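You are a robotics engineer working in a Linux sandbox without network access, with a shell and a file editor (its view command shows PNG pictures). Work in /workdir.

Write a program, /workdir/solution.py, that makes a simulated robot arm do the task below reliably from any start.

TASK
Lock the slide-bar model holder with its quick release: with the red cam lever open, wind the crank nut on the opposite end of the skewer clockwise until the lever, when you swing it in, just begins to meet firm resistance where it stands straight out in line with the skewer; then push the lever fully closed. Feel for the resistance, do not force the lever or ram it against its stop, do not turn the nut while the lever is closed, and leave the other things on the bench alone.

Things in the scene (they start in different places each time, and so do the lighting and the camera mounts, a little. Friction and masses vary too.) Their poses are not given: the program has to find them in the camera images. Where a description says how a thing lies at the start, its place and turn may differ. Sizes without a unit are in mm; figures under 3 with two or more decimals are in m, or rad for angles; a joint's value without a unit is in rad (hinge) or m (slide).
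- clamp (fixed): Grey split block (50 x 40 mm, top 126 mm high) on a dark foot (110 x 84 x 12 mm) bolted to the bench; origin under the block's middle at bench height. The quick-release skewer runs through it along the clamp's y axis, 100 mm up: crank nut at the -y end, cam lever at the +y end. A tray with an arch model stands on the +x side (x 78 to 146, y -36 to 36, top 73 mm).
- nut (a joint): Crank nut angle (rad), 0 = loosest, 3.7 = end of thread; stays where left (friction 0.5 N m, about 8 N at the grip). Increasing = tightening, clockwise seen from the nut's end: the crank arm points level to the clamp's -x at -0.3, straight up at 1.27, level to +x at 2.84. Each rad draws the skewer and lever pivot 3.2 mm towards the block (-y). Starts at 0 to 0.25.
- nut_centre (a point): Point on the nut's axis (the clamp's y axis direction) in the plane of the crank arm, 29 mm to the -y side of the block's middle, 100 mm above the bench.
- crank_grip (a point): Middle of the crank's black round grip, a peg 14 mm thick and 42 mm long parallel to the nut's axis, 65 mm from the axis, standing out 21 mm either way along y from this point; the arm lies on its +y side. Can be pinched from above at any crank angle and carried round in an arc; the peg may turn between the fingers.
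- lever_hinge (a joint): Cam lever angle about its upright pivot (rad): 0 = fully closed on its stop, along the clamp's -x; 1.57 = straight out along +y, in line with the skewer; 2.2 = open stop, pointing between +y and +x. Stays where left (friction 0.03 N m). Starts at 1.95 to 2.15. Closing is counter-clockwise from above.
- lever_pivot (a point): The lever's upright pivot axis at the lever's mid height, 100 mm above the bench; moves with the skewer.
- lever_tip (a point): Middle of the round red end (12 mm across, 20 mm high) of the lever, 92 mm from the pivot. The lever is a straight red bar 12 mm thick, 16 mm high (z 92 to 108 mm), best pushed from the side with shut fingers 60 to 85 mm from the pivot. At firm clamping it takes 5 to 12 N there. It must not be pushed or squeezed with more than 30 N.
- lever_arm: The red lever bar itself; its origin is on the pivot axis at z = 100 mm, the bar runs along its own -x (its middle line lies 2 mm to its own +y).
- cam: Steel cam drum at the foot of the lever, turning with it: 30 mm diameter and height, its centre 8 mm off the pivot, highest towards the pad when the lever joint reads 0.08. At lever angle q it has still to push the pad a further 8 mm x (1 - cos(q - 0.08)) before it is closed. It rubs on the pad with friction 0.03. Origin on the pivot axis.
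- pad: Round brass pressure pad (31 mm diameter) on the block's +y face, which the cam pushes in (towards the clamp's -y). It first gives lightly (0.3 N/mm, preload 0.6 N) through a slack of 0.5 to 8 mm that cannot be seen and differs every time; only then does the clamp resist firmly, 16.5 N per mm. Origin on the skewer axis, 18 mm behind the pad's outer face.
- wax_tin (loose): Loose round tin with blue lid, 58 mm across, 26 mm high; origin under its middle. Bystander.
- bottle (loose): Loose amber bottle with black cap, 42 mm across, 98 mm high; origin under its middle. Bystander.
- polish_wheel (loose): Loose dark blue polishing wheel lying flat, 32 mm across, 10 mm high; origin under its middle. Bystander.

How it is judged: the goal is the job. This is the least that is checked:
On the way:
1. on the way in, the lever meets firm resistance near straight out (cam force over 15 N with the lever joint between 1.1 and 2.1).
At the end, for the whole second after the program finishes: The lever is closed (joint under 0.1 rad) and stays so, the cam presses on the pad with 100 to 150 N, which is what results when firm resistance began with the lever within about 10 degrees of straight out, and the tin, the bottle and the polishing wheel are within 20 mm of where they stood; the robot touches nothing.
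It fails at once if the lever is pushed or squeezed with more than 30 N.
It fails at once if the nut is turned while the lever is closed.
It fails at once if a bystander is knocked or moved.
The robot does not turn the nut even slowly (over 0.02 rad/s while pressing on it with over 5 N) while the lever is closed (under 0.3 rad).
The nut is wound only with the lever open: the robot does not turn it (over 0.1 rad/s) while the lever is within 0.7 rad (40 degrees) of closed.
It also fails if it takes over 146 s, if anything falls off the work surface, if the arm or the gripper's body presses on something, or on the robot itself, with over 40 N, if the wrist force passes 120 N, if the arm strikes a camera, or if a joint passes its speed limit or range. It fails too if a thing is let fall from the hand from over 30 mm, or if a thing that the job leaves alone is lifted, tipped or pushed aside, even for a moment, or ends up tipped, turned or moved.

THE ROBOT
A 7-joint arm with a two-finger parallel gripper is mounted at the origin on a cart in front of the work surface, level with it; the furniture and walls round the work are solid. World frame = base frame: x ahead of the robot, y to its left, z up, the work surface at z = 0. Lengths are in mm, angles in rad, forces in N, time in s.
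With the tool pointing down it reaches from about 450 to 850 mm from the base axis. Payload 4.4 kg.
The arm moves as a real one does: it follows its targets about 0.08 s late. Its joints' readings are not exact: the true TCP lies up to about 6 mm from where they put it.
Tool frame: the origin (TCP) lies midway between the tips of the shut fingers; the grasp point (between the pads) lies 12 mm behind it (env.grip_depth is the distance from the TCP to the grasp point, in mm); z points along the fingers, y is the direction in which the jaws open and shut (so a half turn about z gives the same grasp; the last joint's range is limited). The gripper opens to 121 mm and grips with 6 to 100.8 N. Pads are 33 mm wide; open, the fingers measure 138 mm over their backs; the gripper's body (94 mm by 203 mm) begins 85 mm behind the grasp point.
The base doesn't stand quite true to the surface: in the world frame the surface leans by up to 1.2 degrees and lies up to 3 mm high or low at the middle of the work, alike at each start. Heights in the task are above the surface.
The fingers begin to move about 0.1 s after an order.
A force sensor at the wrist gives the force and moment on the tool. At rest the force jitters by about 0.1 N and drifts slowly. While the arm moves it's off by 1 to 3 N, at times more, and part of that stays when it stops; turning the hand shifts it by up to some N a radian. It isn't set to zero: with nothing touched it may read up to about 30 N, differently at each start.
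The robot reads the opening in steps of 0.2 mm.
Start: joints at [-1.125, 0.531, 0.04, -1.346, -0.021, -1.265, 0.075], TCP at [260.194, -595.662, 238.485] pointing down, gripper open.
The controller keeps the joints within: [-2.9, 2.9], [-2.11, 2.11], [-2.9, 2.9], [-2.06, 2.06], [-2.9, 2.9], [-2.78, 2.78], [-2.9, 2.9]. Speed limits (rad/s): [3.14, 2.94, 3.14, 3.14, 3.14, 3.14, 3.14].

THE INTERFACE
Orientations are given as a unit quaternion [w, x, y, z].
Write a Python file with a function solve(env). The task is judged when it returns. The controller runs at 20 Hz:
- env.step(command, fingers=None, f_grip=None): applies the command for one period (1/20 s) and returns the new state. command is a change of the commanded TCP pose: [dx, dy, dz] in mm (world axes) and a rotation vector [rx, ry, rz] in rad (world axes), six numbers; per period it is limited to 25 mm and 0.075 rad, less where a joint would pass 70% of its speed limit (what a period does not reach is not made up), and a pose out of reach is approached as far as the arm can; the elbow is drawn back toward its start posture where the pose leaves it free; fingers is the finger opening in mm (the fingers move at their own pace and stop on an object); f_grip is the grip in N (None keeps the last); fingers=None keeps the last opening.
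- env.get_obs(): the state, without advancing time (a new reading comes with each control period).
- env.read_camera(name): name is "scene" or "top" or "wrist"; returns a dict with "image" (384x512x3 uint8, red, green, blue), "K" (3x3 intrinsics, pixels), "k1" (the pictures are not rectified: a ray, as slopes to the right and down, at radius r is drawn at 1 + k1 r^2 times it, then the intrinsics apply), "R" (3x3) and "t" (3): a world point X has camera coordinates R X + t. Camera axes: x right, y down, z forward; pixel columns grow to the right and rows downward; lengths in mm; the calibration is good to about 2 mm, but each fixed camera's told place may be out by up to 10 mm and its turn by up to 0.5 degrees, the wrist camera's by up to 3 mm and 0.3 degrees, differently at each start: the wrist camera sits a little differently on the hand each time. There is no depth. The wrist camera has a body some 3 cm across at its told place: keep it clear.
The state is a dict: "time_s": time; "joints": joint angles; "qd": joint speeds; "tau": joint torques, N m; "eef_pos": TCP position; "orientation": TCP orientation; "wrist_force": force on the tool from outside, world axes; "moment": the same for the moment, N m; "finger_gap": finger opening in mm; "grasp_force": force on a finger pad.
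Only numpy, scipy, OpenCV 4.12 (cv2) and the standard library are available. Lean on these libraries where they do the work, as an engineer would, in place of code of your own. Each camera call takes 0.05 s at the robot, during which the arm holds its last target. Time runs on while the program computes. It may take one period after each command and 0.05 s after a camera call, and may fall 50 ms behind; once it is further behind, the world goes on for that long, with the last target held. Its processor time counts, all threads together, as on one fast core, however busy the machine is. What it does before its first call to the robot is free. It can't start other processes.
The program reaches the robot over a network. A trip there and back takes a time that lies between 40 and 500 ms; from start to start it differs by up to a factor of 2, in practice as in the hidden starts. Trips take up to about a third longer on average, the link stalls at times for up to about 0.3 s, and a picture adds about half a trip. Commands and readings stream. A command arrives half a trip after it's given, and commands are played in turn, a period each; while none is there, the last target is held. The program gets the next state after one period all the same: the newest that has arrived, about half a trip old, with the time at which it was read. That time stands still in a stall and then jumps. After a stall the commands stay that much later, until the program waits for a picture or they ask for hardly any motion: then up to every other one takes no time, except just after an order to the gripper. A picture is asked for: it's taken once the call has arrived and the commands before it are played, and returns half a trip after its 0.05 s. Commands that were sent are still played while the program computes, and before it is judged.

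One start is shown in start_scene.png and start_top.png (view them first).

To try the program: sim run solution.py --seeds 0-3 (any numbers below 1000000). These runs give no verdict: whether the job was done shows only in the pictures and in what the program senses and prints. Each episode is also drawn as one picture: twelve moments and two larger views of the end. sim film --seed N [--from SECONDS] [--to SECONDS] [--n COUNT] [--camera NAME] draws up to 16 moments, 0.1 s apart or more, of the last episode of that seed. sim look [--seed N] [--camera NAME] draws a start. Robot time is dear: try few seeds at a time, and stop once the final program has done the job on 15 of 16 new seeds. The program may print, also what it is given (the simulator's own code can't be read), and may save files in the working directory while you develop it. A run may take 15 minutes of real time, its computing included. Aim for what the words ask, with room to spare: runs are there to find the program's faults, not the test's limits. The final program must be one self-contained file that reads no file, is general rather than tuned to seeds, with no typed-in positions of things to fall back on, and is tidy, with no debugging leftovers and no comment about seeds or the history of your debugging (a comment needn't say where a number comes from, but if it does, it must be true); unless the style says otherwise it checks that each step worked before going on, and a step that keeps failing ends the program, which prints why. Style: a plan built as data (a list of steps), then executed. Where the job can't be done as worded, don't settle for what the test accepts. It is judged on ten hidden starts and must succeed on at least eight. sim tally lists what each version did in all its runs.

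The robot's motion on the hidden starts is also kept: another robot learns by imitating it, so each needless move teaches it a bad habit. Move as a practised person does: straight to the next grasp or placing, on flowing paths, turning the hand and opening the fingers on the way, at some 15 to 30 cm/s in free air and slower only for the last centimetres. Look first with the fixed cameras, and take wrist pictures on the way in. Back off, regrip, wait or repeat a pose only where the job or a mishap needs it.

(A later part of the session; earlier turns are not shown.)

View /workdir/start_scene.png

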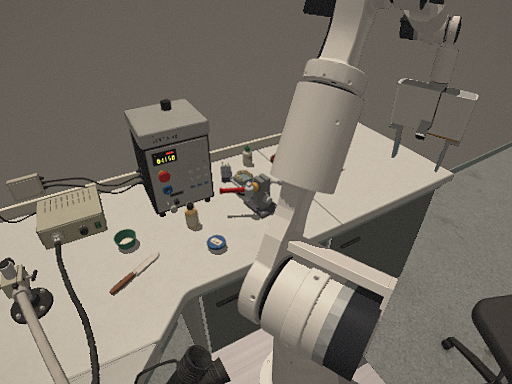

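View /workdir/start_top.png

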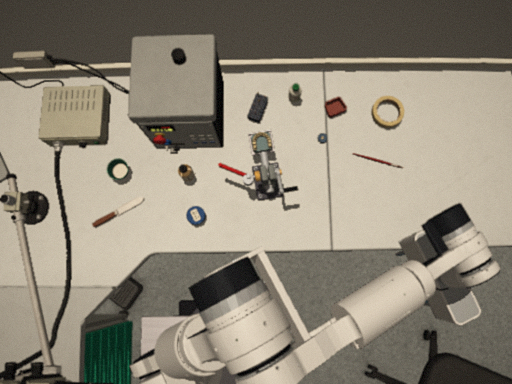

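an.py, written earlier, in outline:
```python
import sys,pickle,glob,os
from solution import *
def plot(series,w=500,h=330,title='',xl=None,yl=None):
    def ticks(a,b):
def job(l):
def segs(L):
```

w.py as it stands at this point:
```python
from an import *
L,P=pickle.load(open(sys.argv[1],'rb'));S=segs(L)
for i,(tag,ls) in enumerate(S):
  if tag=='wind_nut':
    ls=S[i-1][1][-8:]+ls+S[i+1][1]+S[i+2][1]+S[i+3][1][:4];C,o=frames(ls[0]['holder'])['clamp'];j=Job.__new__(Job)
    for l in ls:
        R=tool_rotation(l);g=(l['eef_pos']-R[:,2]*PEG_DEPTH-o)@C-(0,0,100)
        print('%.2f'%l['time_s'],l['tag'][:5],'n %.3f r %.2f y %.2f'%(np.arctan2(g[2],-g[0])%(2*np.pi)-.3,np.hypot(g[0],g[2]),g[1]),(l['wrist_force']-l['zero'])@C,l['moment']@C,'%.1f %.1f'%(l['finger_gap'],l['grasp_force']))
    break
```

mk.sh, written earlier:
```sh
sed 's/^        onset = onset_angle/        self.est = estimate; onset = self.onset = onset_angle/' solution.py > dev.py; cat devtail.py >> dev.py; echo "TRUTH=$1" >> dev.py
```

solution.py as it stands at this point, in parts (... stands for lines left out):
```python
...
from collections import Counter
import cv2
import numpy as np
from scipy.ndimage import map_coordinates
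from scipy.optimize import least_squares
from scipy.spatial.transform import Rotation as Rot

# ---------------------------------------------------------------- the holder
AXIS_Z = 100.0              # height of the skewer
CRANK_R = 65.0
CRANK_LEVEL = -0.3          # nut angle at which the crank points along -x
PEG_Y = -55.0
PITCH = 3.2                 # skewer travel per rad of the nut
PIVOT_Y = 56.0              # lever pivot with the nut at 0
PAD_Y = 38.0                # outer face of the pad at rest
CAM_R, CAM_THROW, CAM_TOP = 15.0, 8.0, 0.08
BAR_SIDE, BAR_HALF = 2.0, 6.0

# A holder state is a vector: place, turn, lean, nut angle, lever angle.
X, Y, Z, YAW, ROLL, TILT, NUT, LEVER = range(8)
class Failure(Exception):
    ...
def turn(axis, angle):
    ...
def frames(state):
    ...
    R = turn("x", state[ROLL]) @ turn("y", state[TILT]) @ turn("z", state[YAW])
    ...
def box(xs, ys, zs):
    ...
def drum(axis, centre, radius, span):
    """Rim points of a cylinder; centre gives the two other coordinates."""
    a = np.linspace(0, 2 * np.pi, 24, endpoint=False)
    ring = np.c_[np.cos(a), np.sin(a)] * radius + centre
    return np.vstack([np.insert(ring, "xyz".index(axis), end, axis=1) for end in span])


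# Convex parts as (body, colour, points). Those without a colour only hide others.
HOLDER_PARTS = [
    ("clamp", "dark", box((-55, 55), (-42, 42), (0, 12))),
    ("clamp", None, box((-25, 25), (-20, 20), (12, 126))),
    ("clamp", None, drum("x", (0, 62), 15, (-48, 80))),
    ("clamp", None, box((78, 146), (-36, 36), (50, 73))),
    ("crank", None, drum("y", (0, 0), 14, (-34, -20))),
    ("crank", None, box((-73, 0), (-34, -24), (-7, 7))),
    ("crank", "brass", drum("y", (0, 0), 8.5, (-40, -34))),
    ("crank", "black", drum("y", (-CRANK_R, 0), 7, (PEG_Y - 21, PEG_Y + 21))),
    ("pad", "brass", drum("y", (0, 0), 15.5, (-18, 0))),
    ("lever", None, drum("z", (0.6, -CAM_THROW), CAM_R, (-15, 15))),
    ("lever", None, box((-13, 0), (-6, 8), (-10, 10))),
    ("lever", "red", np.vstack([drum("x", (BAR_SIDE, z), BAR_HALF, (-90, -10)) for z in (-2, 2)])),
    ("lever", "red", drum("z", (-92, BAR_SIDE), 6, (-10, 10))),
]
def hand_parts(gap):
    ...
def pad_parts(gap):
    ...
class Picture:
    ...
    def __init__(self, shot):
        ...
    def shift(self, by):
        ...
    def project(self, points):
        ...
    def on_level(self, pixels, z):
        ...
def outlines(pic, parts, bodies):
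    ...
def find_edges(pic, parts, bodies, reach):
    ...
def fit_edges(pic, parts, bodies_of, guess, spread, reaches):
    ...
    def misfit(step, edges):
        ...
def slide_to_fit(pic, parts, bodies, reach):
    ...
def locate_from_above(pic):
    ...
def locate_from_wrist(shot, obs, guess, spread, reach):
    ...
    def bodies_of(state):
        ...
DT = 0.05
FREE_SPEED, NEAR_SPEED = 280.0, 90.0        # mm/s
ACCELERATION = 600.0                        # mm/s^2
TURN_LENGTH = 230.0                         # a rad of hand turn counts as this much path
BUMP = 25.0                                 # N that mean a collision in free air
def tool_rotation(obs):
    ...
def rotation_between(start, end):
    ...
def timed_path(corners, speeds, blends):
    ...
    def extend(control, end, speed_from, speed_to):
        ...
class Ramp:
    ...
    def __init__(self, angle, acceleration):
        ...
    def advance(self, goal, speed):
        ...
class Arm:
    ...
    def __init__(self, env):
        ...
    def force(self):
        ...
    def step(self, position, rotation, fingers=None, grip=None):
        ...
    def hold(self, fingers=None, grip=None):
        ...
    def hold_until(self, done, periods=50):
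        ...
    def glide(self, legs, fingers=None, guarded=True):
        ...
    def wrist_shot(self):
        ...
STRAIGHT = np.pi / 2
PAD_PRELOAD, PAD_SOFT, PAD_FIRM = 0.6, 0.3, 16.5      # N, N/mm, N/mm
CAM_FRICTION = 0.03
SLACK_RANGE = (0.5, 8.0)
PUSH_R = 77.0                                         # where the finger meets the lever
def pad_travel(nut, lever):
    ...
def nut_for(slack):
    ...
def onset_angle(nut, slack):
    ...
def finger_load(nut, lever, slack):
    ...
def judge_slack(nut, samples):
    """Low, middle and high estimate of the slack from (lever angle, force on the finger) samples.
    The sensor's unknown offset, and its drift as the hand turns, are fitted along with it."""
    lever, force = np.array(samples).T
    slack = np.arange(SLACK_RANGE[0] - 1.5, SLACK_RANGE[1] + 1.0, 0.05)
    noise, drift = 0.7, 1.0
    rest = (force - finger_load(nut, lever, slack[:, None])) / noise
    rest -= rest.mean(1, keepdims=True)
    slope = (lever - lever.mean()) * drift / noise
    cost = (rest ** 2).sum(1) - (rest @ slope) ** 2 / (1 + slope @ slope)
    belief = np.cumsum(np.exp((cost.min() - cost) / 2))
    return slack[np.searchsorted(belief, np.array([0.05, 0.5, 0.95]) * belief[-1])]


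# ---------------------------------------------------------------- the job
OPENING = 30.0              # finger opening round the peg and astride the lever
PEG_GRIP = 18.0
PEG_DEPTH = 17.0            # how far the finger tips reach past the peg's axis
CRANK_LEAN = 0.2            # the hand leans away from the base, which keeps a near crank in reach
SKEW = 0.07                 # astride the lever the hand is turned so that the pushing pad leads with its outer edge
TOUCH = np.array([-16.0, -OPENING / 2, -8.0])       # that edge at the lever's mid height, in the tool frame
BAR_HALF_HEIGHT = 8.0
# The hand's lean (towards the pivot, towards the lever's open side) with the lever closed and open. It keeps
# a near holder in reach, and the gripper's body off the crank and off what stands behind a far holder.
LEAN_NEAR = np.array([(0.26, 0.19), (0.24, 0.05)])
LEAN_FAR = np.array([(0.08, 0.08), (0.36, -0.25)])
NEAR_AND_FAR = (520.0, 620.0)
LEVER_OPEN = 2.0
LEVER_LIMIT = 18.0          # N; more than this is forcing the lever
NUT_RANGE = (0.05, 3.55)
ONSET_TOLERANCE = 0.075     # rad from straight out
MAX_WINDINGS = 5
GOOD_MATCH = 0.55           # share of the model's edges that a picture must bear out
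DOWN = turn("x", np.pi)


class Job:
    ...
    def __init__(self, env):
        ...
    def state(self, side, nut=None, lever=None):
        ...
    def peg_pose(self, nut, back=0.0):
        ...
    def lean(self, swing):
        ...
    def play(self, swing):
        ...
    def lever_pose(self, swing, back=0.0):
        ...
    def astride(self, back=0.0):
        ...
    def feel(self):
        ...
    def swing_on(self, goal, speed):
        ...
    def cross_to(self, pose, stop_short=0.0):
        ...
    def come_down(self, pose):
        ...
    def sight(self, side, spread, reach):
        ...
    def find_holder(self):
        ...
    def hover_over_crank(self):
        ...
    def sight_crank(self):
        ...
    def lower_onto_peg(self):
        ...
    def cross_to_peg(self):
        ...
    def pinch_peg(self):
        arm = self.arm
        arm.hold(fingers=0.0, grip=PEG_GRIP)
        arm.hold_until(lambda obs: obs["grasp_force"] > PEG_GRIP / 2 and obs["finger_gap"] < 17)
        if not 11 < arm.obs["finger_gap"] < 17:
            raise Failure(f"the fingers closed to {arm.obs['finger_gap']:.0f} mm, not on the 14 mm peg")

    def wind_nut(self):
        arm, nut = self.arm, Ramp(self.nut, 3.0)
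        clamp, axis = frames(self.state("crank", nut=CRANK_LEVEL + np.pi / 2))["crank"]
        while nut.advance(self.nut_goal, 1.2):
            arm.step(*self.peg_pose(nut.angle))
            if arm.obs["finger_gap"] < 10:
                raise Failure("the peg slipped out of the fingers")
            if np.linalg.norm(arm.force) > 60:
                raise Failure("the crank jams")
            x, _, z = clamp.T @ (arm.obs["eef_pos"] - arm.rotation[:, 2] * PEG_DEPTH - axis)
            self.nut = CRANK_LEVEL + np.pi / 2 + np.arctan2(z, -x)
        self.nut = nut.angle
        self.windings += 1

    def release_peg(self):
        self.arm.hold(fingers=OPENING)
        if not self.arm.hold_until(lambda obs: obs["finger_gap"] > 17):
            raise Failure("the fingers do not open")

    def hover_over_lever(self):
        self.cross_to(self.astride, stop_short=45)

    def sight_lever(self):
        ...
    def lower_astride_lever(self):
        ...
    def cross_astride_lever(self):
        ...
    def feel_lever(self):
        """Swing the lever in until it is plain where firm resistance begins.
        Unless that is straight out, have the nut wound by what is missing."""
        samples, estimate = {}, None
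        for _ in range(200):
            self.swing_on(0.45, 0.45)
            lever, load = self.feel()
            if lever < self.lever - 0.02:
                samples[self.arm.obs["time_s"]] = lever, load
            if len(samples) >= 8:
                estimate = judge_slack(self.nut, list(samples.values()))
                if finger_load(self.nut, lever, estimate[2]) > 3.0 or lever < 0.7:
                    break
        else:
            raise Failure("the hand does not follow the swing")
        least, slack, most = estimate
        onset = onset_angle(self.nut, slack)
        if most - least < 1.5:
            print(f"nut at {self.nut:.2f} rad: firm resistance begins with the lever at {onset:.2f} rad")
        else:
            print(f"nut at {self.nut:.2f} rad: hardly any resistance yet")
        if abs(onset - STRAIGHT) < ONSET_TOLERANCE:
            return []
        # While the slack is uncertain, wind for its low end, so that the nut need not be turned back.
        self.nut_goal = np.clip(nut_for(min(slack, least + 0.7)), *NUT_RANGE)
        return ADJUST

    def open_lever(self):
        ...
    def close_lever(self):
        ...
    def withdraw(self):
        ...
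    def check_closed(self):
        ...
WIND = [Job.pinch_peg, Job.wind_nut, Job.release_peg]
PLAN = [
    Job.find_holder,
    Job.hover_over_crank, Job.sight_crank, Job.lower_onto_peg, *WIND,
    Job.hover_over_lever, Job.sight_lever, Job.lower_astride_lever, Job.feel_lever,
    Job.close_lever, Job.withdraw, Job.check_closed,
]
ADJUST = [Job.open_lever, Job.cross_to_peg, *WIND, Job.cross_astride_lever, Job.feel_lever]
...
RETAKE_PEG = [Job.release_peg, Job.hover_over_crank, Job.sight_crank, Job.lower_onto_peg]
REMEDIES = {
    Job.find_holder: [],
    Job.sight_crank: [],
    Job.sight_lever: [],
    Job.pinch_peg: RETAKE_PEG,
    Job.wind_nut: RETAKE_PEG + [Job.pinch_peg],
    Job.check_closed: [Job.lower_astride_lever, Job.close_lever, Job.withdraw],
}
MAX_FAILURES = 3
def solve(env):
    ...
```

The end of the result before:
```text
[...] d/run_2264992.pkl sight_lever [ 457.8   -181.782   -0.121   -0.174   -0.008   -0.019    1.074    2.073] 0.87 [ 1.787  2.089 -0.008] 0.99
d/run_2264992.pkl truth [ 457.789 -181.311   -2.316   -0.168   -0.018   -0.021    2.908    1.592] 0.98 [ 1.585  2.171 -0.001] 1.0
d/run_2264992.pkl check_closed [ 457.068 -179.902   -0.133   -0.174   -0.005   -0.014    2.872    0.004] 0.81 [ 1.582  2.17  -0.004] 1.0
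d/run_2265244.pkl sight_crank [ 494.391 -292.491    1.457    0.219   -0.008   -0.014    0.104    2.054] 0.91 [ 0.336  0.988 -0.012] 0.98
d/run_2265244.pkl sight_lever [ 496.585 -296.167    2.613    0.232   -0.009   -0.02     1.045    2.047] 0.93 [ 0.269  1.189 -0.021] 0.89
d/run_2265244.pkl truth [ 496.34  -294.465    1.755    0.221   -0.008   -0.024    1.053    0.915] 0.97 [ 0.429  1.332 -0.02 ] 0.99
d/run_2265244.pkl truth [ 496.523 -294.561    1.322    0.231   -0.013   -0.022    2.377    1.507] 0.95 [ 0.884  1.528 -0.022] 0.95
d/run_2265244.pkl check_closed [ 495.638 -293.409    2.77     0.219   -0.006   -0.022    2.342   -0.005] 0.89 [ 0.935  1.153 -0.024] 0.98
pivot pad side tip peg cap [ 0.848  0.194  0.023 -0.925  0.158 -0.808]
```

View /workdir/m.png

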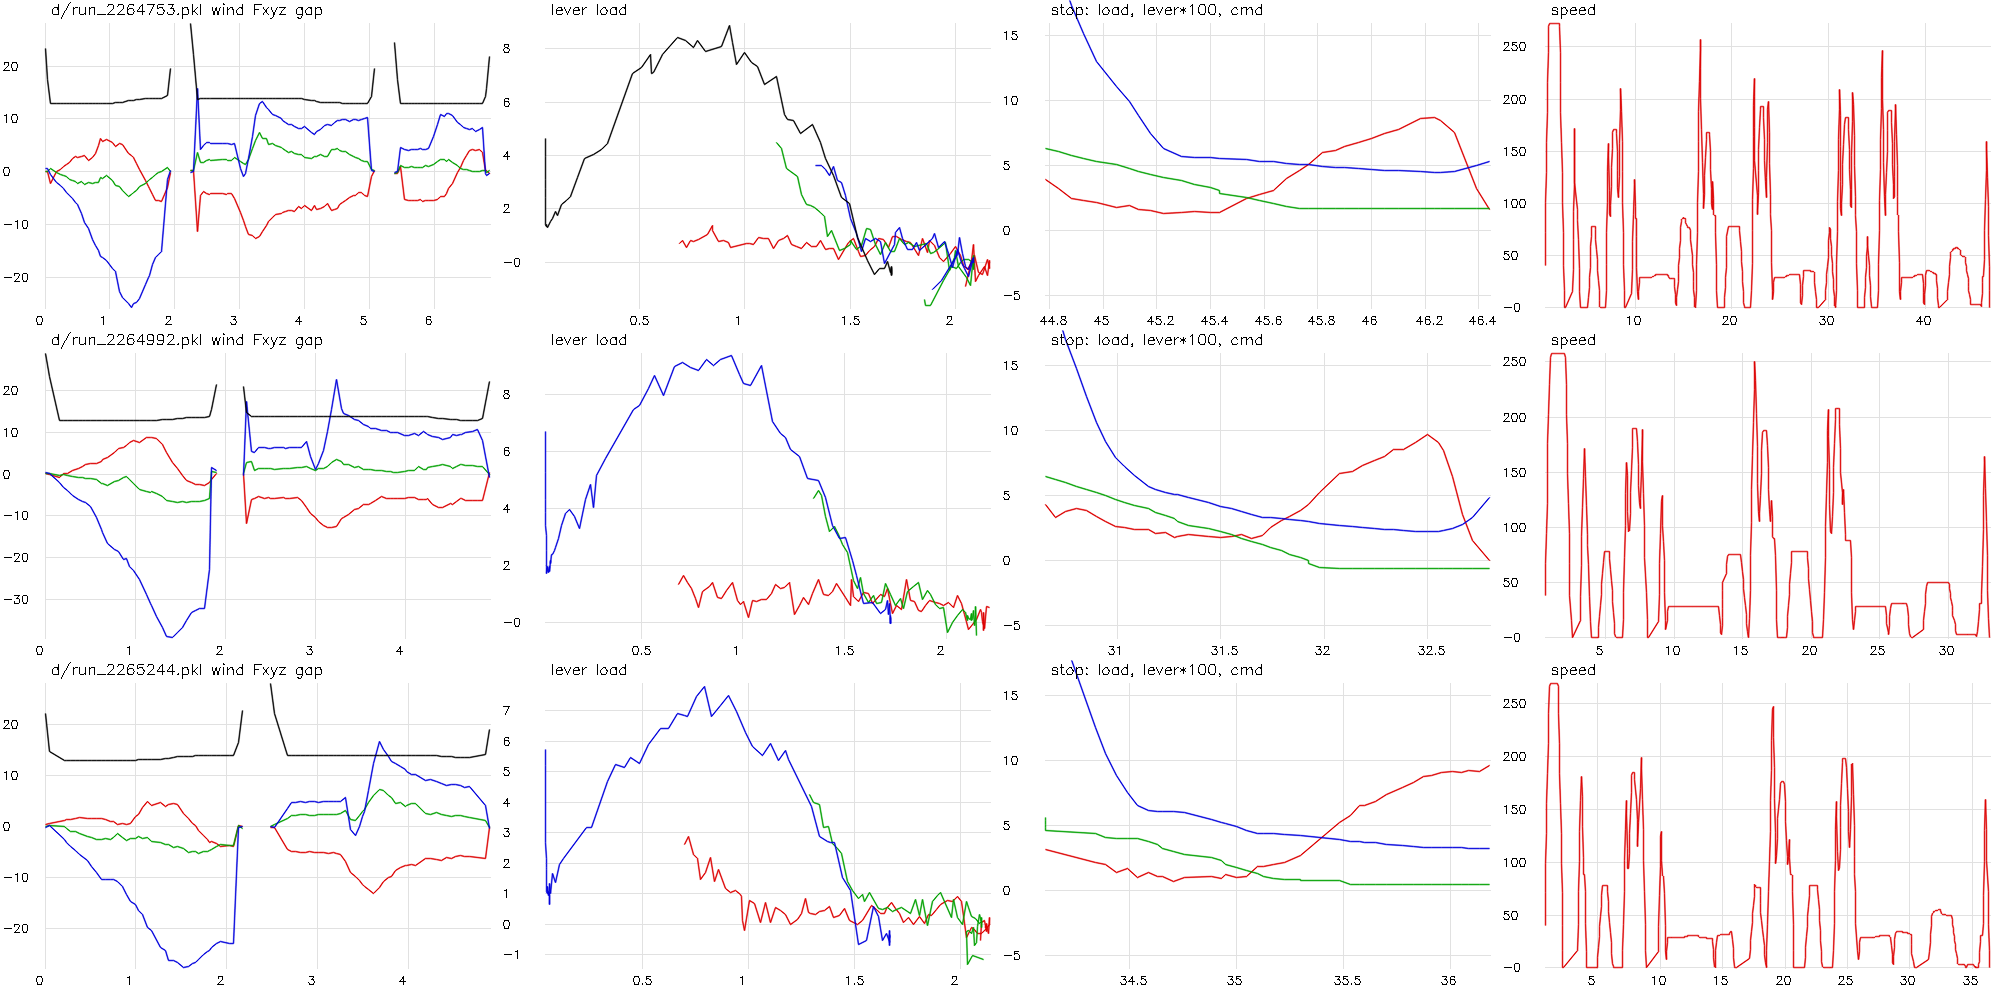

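```bash
cd /workdir; python3 - <<'E'
s=open('solution.py').read()
s=s.replace('PIVOT_Y = 56.0 ','PIVOT_Y = 56.7 ').replace('8.5, (-40, -34)','8.5, (-40.8, -34)').replace('(-92, BAR_SIDE), 6, ','(-92, BAR_SIDE), 6.5, ')
open('solution.py','w').write(s)
open('e3.py','w').write(s+'''
np.set_printoptions(precision=1,suppress=True,linewidth=170)
def solve(env):
    global PEG_DEPTH,CRANK_LEAN,PEG_GRIP
    j=Job(env);a=j.arm
    for s in PLAN[:3]: s(j)
    C=frames(j.state('crank'))['clamp'][0]
    for PEG_DEPTH,CRANK_LEAN,PEG_GRIP in [(10,.2,18),(17,.2,18),(26,.2,18),(17,0,18),(17,.2,10),(17,.38,18)]:
        a.glide([(*j.peg_pose(j.nut),90,0)]);j.pinch_peg();F=[]
        for i in range(20):
            a.hold();F.append(a.force@C)
        print(PEG_DEPTH,CRANK_LEAN,PEG_GRIP,'gap',round(a.obs['finger_gap'],1),np.array(F)[::3,2],np.array(F)[-1]);j.release_peg()
''')
E
sim run e3.py --seeds 39
```

```text
seed 39: ran (21.54 s)
  peaks (forces smoothed over 0.04 s; joint_speed as a share of its limit): {'wrist_N': 16.85, 'joint_speed': 0.28}
  printed:
    10 0.2 18 gap 13.7 [ -3.1  -5.3  -8.8 -12.1 -13.3 -14.1 -15.1] [  5.1  -1.  -14.9]
    17 0.2 18 gap 12.9 [-0.9 -2.4 -3.6 -5.3 -6.3 -7.6 -8.6] [ 5.5 -1.7 -8.7]
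    26 0.2 18 gap 12.9 [ -0.7  -3.7  -6.4  -8.8 -10.4 -12.5 -13.2] [  5.9   1.2 -13.3]
    17 0 18 gap 12.9 [2.2 2.2 1.9 1.9 2.  2.  2.3] [ 5.1 -1.5  2. ]
    17 0.2 10 gap 13.1 [ -9.3 -10.3 -11.3 -11.8 -11.8 -11.9 -11.9] [  1.9  -5.8 -11.9]
    17 0.38 18 gap 12.9 [-1.5 -0.3 -0.6 -0.6 -0.5 -0.6 -0.5] [-5.5 -0.3 -0.6]
seed 39 drawn, picture: /workdir/pics/film_8_39.png
1 run
```

```bash
cd /workdir; python3 - <<'E'
s=open('solution.py').read()
s=s.replace('''CRANK_LEAN = 0.2 ''','''PEG_CREEP = 3.0             # per rad, the rising peg works this far towards the finger tips; the hand follows it
CRANK_LEAN = 0.2 ''')
s=s.replace('''CRANK_LEVEL = -0.3          # nut angle at which the crank points along -x
''','''CRANK_LEVEL = -0.3          # nut angle at which the crank points along -x
CRANK_UP = CRANK_LEVEL + np.pi / 2
''')
a=s.index('    def wind_nut');b=s.index('    def release_peg')
s=s[:a]+'''    def wind_nut(self):
        arm, nut, start = self.arm, Ramp(self.nut, 3.0), self.nut
        upright, axis = frames(self.state("crank", nut=CRANK_UP))["crank"]
        while nut.advance(self.nut_goal, 1.2):
            risen = min(nut.angle, CRANK_UP) - min(start, CRANK_UP)
            arm.step(*self.peg_pose(nut.angle, -PEG_CREEP * risen))
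            if arm.obs["finger_gap"] < 10:
                raise Failure("the peg slipped out of the fingers")
            if np.linalg.norm(arm.force) > CRANK_LIMIT:
                raise Failure("the crank jams")
            # Keep track of the peg, in case it has to be taken again.
            x, _, z = upright.T @ (arm.obs["eef_pos"] - arm.rotation[:, 2] * PEG_DEPTH - axis)
            self.nut = CRANK_UP + np.arctan2(z, -x)
        self.nut = nut.angle
        self.windings += 1

'''+s[b:]
s=s.replace('''NUT_RANGE = ''','''CRANK_LIMIT = 60.0          # N; more than this means that the crank jams
NUT_RANGE = ''')
s=s.replace('''        samples, estimate = {}, None
        for _ in range(200):
            self.swing_on(0.45, 0.45)
            lever, load = self.feel()
            if lever < self.lever - 0.02:
''','''        samples, level = {}, self.arm.position[2]
        for _ in range(200):
            self.swing_on(0.45, 0.5)
            lever, load = self.feel()
            # The first readings to arrive are still from the way down.
            if lever < self.lever - 0.02 and self.arm.obs["eef_pos"][2] < level + 8:
''')
s=s.replace('''                estimate = judge_slack(self.nut, list(samples.values()))
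                if finger_load(self.nut, lever, estimate[2]) > 3.0 or lever < 0.7:''','''                least, slack, most = judge_slack(self.nut, list(samples.values()))
                if finger_load(self.nut, lever, most) > 3.0 or lever < 0.7:''').replace('        least, slack, most = estimate\n','')
s=s.replace("SLACK_RANGE[1] + 1.0, 0.05","SLACK_RANGE[1] + 0.5, 0.05")
open('solution.py','w').write(s)
E
sed -i 's/self.est = estimate/self.est = np.array([least, slack, most])/' mk.sh; sh mk.sh True; sim run dev.py --seeds 1-4
```

```text
seed 1: ran (8.86 s, 0.16 s of it while the program computed)
  peaks (forces smoothed over 0.04 s; joint_speed as a share of its limit): {'wrist_N': 43.72, 'joint_speed': 0.28}
  printed:
      0.0 find_holder [ 473.104 -178.535   -0.054   -0.213    0.      -0.       0.121    1.973]
      3.7 sight_crank [ 488.22  -182.336    1.331   -0.221   -0.002   -0.008    0.078    1.973]
    stopped hover_over_lever the hand met something on its way (41 N)
    d/run_2266321.pkl
seed 2: ran (37.53 s, 0.38 s of it while the program computed)
  peaks (forces smoothed over 0.04 s; joint_speed as a share of its limit): {'wrist_N': 45.98, 'joint_speed': 0.35}
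  printed:
      0.0 find_holder [ 512.306 -323.367   -0.022   -0.512   -0.      -0.001    0.106    2.085]
      3.0 sight_crank [ 508.667 -325.881    0.874   -0.511   -0.008   -0.012    0.048    2.085]
      9.4 sight_lever [ 510.63  -328.304    1.068   -0.509   -0.01    -0.013    1.306    2.084]
    nut at 1.30 rad: firm resistance begins with the lever at 1.11 rad
       felt 1.114 sprung back to 1.140 [4.2  4.55 4.95] 0.95
    nut at 2.38 rad: firm resistance begins with the lever at 1.59 rad
       felt 1.590 sprung back to 1.593 [4.05 4.4  4.7 ] 0.95
    locked: the lever is closed (-0.01 rad)
      36.0 check_closed [ 509.395 -326.984    0.196   -0.511   -0.009   -0.016    2.361   -0.012]
    d/run_2266481.pkl
seed 3: ran (39.46 s, 0.28 s of it while the program computed)
  peaks (forces smoothed over 0.04 s; joint_speed as a share of its limit): {'wrist_N': 23.28, 'joint_speed': 0.33}
  printed:
      0.0 find_holder [ 572.539 -368.331   -0.034    0.066   -0.       0.       0.125    1.976]
      3.5 sight_crank [ 574.844 -359.34     1.968    0.057   -0.011   -0.013    0.098    1.976]
      10.2 sight_lever [ 576.849 -362.956    2.8      0.064   -0.015   -0.016    1.236    1.972]
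    nut at 1.30 rad: firm resistance begins with the lever at 1.28 rad
       felt 1.281 sprung back to 1.285 [3.   3.35 3.75] 0.97
    nut at 2.00 rad: firm resistance begins with the lever at 1.61 rad
       felt 1.608 sprung back to 1.590 [2.65 3.05 3.4 ] 0.97
    locked: the lever is closed (-0.01 rad)
      37.8 check_closed [ 576.802 -360.737    3.216    0.065   -0.009   -0.018    1.966   -0.013]
    d/run_2266485.pkl
seed 4: ran (34.93 s, 0.33 s of it while the program computed)
  peaks (forces smoothed over 0.04 s; joint_speed as a share of its limit): {'wrist_N': 29.13, 'joint_speed': 0.31}
  printed:
      0.0 find_holder [ 450.568 -321.215   -0.045   -0.242   -0.      -0.       0.126    2.095]
      2.7 sight_crank [ 463.993 -324.048   -1.013   -0.246   -0.008   -0.003    0.12     2.095]
      8.9 sight_lever [ 467.239 -327.408   -2.241   -0.243   -0.013   -0.009    1.272    2.06 ]
    nut at 1.30 rad: hardly any resistance yet
    nut at 3.21 rad: firm resistance begins with the lever at 1.55 rad
       felt 1.546 sprung back to 1.565 [7.   7.4  7.75] 0.95
    locked: the lever is closed (-0.01 rad)
      33.4 check_closed [ 464.659 -326.383   -1.555   -0.239   -0.011   -0.009    3.137   -0.013]
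    d/run_2266465.pkl
seed 1 drawn, picture: /workdir/pics/film_12_1.png
seed 2 drawn, picture: /workdir/pics/film_12_2.png
seed 3 drawn, picture: /workdir/pics/film_12_3.png
seed 4 drawn, picture: /workdir/pics/film_12_4.png
4 run
```

```bash
cd /workdir; cat > w.py <<'E'
from an import *
L,P=pickle.load(open(sys.argv[1],'rb'));S=segs(L)
for i,(tag,ls) in enumerate(S):
  if tag=='wind_nut':
    ls=S[i-1][1][-2:]+ls[::2]+S[i+1][1][::2]+S[i+1][1][-2:]+S[i+2][1][:8];C,o=frames(ls[0]['sighted']['crank'])['clamp']
    for l in ls:
        R=tool_rotation(l);g=(l['eef_pos']-R[:,2]*PEG_DEPTH-o)@C-(0,0,100)
        print('%.2f'%l['time_s'],l['tag'][:5],'n %.3f r %.2f y %.2f'%(np.arctan2(g[2],-g[0])%(2*np.pi)-.3,np.hypot(g[0],g[2]),g[1]),(l['wrist_force']-l['zero'])@C,(l['moment']-L[0]['moment'])@C,'%.1f %.1f'%(l['finger_gap'],l['grasp_force']))
    break
E
python3 w.py d/run_2266321.pkl; python3 an.py d/run_2266481.pkl d/run_2266485.pkl d/run_2266465.pkl
```

View /workdir/m.png

```text
5.28 pinch n 0.082 r 64.33 y -60.41 [-4.39 -9.25  4.82] [-2.09  1.25  0.65] 19.8 6.0
5.32 pinch n 0.069 r 67.04 y -60.49 [-14.06  -7.69  21.6 ] [-1.23  2.6   0.68] 13.8 19.3
5.37 wind_ n 0.069 r 66.99 y -60.52 [-3.65 -4.44 15.75] [-0.88  1.31  0.62] 14.0 18.0
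5.44 wind_ n 0.069 r 67.01 y -60.51 [-3.64 -4.74 15.89] [-0.96  1.38  0.63] 14.0 18.0
5.53 wind_ n 0.069 r 67.01 y -60.52 [-3.62 -4.86 15.72] [-0.97  1.38  0.63] 14.0 18.0
5.74 wind_ n 0.069 r 67.00 y -60.52 [-3.88 -4.77 15.68] [-0.95  1.39  0.63] 14.0 18.0
5.84 wind_ n 0.069 r 67.00 y -60.52 [-3.53 -4.93 15.71] [-0.98  1.4   0.63] 14.0 18.0
5.95 wind_ n 0.069 r 67.00 y -60.50 [-3.91 -4.98 15.65] [-1.03  1.4   0.63] 14.0 18.0
6.05 wind_ n 0.071 r 67.03 y -60.49 [-4.54 -5.49  8.75] [-1.18  1.2   0.66] 14.0 18.0
6.12 wind_ n 0.074 r 67.09 y -60.44 [-5.02 -7.33 -8.05] [-1.75  0.41  0.77] 13.8 18.2
6.22 wind_ n 0.106 r 67.30 y -60.45 [ -5.13  -6.81 -10.34] [-1.51  0.4   0.78] 13.8 19.3
6.35 wind_ n 0.206 r 67.92 y -60.43 [-9.16 -8.44 -9.41] [-1.72  1.44  0.88] 13.8 21.2
6.45 wind_ n 0.302 r 68.59 y -60.49 [-12.99  -7.5   -5.62] [-1.57  2.61  0.88] 13.8 21.6
6.55 wind_ n 0.398 r 69.30 y -60.52 [-18.25  -6.02  -0.6 ] [-1.37  3.96  0.85] 14.0 21.9
6.65 wind_ n 0.491 r 69.98 y -60.89 [-24.13  -5.59   0.85] [-1.45  5.77  0.55] 14.0 37.5
6.75 wind_ n 0.562 r 70.21 y -61.06 [-29.46  -6.86   3.63] [-1.62  7.32  0.88] 13.8 33.7
6.85 wind_ n 0.652 r 70.33 y -61.10 [-33.67  -2.65  23.26] [-0.5   8.86  0.63] 15.3 19.0
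6.90 relea n 0.714 r 69.44 y -61.11 [-31.56  -2.67  23.87] [-0.38  8.52  0.58] 19.3 18.4
6.90 relea n 0.714 r 69.44 y -61.11 [-31.56  -2.67  23.87] [-0.38  8.52  0.58] 19.3 18.4
6.93 hover n 0.758 r 68.70 y -61.12 [-31.7   -2.44  25.34] [-0.34  8.51  0.6 ] 22.4 18.3
```

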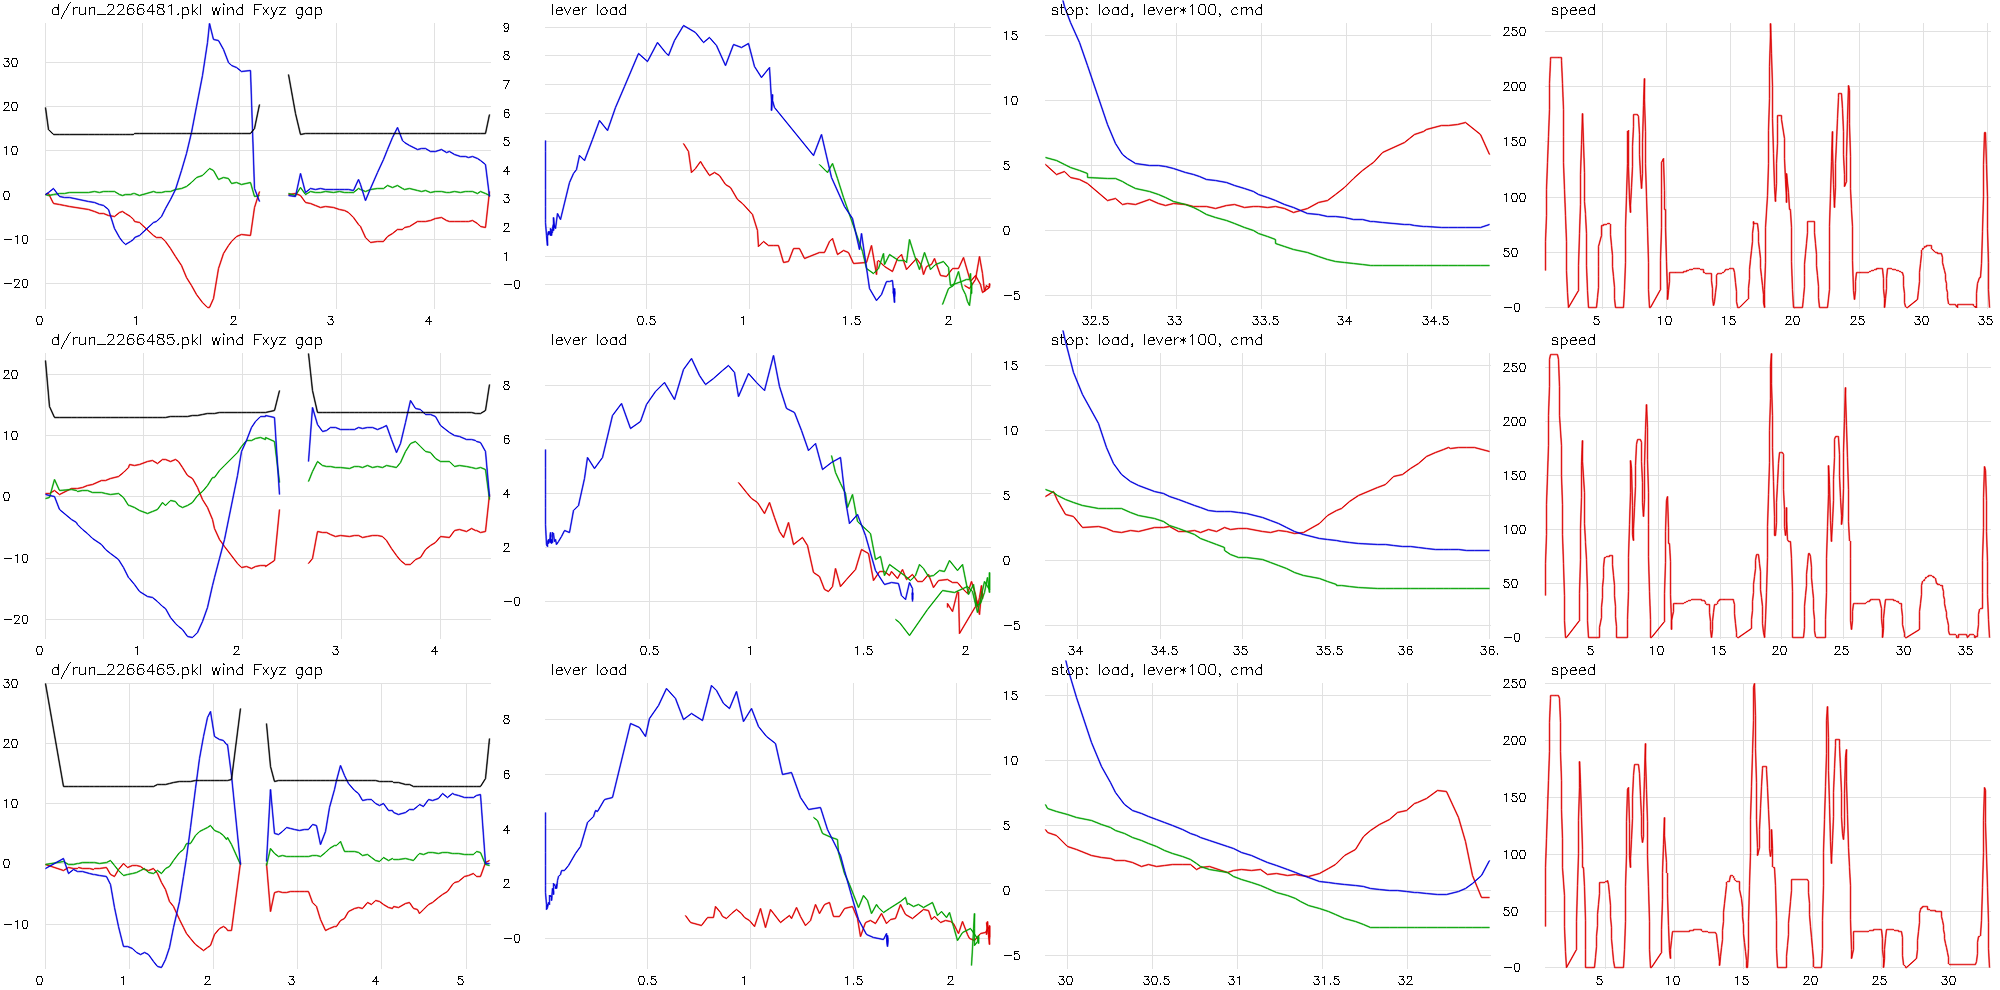

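```bash
cd /workdir; cat > vw.py <<'E'
from an import *
import solution as S
np.set_printoptions(precision=3)
def draw(shot,pic,parts,bodies,s=2):
    im=cv2.resize(shot['image'][:,:,::-1],None,fx=s,fy=s,interpolation=cv2.INTER_CUBIC);im=(255*(im/255)**.7).astype(np.uint8)
    for b,c,p in parts:
        uv=pic.project(p@bodies[b][0].T+bodies[b][1]);uv=(cv2.convexHull(uv.astype(np.float32))+.5)*s-.5
        if c: cv2.polylines(im,[np.round(uv*16).astype(np.int32)],True,(0,255,0) if c else (255,200,0),1,cv2.LINE_AA,4)
    for b,c,l,uv,n in find_edges(pic,parts,bodies,2)[0]:
        for p in (uv+.5)*s-.5: cv2.circle(im,tuple(np.round(p).astype(int)),1,(255,0,255),-1)
    return im
def view(sh,st):
    o=sh['obs'];pic=Picture(sh);R=tool_rotation(o);off,s2=fit_edges(pic,pad_parts(o['finger_gap']),lambda s:{'hand':(R,o['eef_pos']+R@s)},np.zeros(3),np.array([3,3,.2]),(7,4,2));pic.shift(-R@off)
    return draw(sh,pic,HOLDER_PARTS+hand_parts(o['finger_gap']),{**frames(st),'hand':(R,o['eef_pos'])})
if __name__=='__main__':
  ims=[]
  for f in sys.argv[2:]:
    L,P=pickle.load(open(f,'rb'))
    for sh in P:
        if sh['tag']==sys.argv[1]:
            g=job(sh).state('crank');st,q=locate_from_wrist(sh,sh['obs'],g,(10,10,4,.03,.012,.012,.08,.001),40);print(f,g,st,round(q,2));ims.append(view(sh,st)[250:620,120:720])
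  cv2.imwrite('m2.png',grid(ims,3))
E
python3 vw.py sight_crank $(ls d/run_* | tail -n +2)
```

View /workdir/m2.png

```text
d/run_2264753.pkl [ 591.765 -203.317   -0.029    0.192    0.      -0.       0.122    2.087] [ 587.637 -203.486    1.64     0.182   -0.007   -0.015    0.079    2.087] 0.99
d/run_2264992.pkl [ 454.418 -183.153   -0.042   -0.167   -0.      -0.       0.129    2.091] [ 456.727 -178.771   -1.043   -0.178   -0.013   -0.006    0.1      2.091] 0.98
d/run_2265244.pkl [ 488.811 -303.319   -0.011    0.233   -0.      -0.001    0.115    2.054] [ 494.354 -292.455    1.345    0.219   -0.009   -0.013    0.096    2.054] 0.91
d/run_2266321.pkl [ 473.104 -178.535   -0.054   -0.213    0.      -0.       0.121    1.973] [ 488.22  -182.336    1.331   -0.221   -0.002   -0.008    0.078    1.973] 0.68
d/run_2266465.pkl [ 450.568 -321.215   -0.045   -0.242   -0.      -0.       0.126    2.095] [ 463.993 -324.048   -1.013   -0.246   -0.008   -0.003    0.12     2.095] 0.99
d/run_2266481.pkl [ 512.306 -323.367   -0.022   -0.512   -0.      -0.001    0.106    2.085] [ 508.667 -325.881    0.874   -0.511   -0.008   -0.012    0.048    2.085] 0.72
d/run_2266485.pkl [ 572.539 -368.331   -0.034    0.066   -0.       0.       0.125    1.976] [ 574.844 -359.34     1.968    0.057   -0.011   -0.013    0.098    1.976] 0.98
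```

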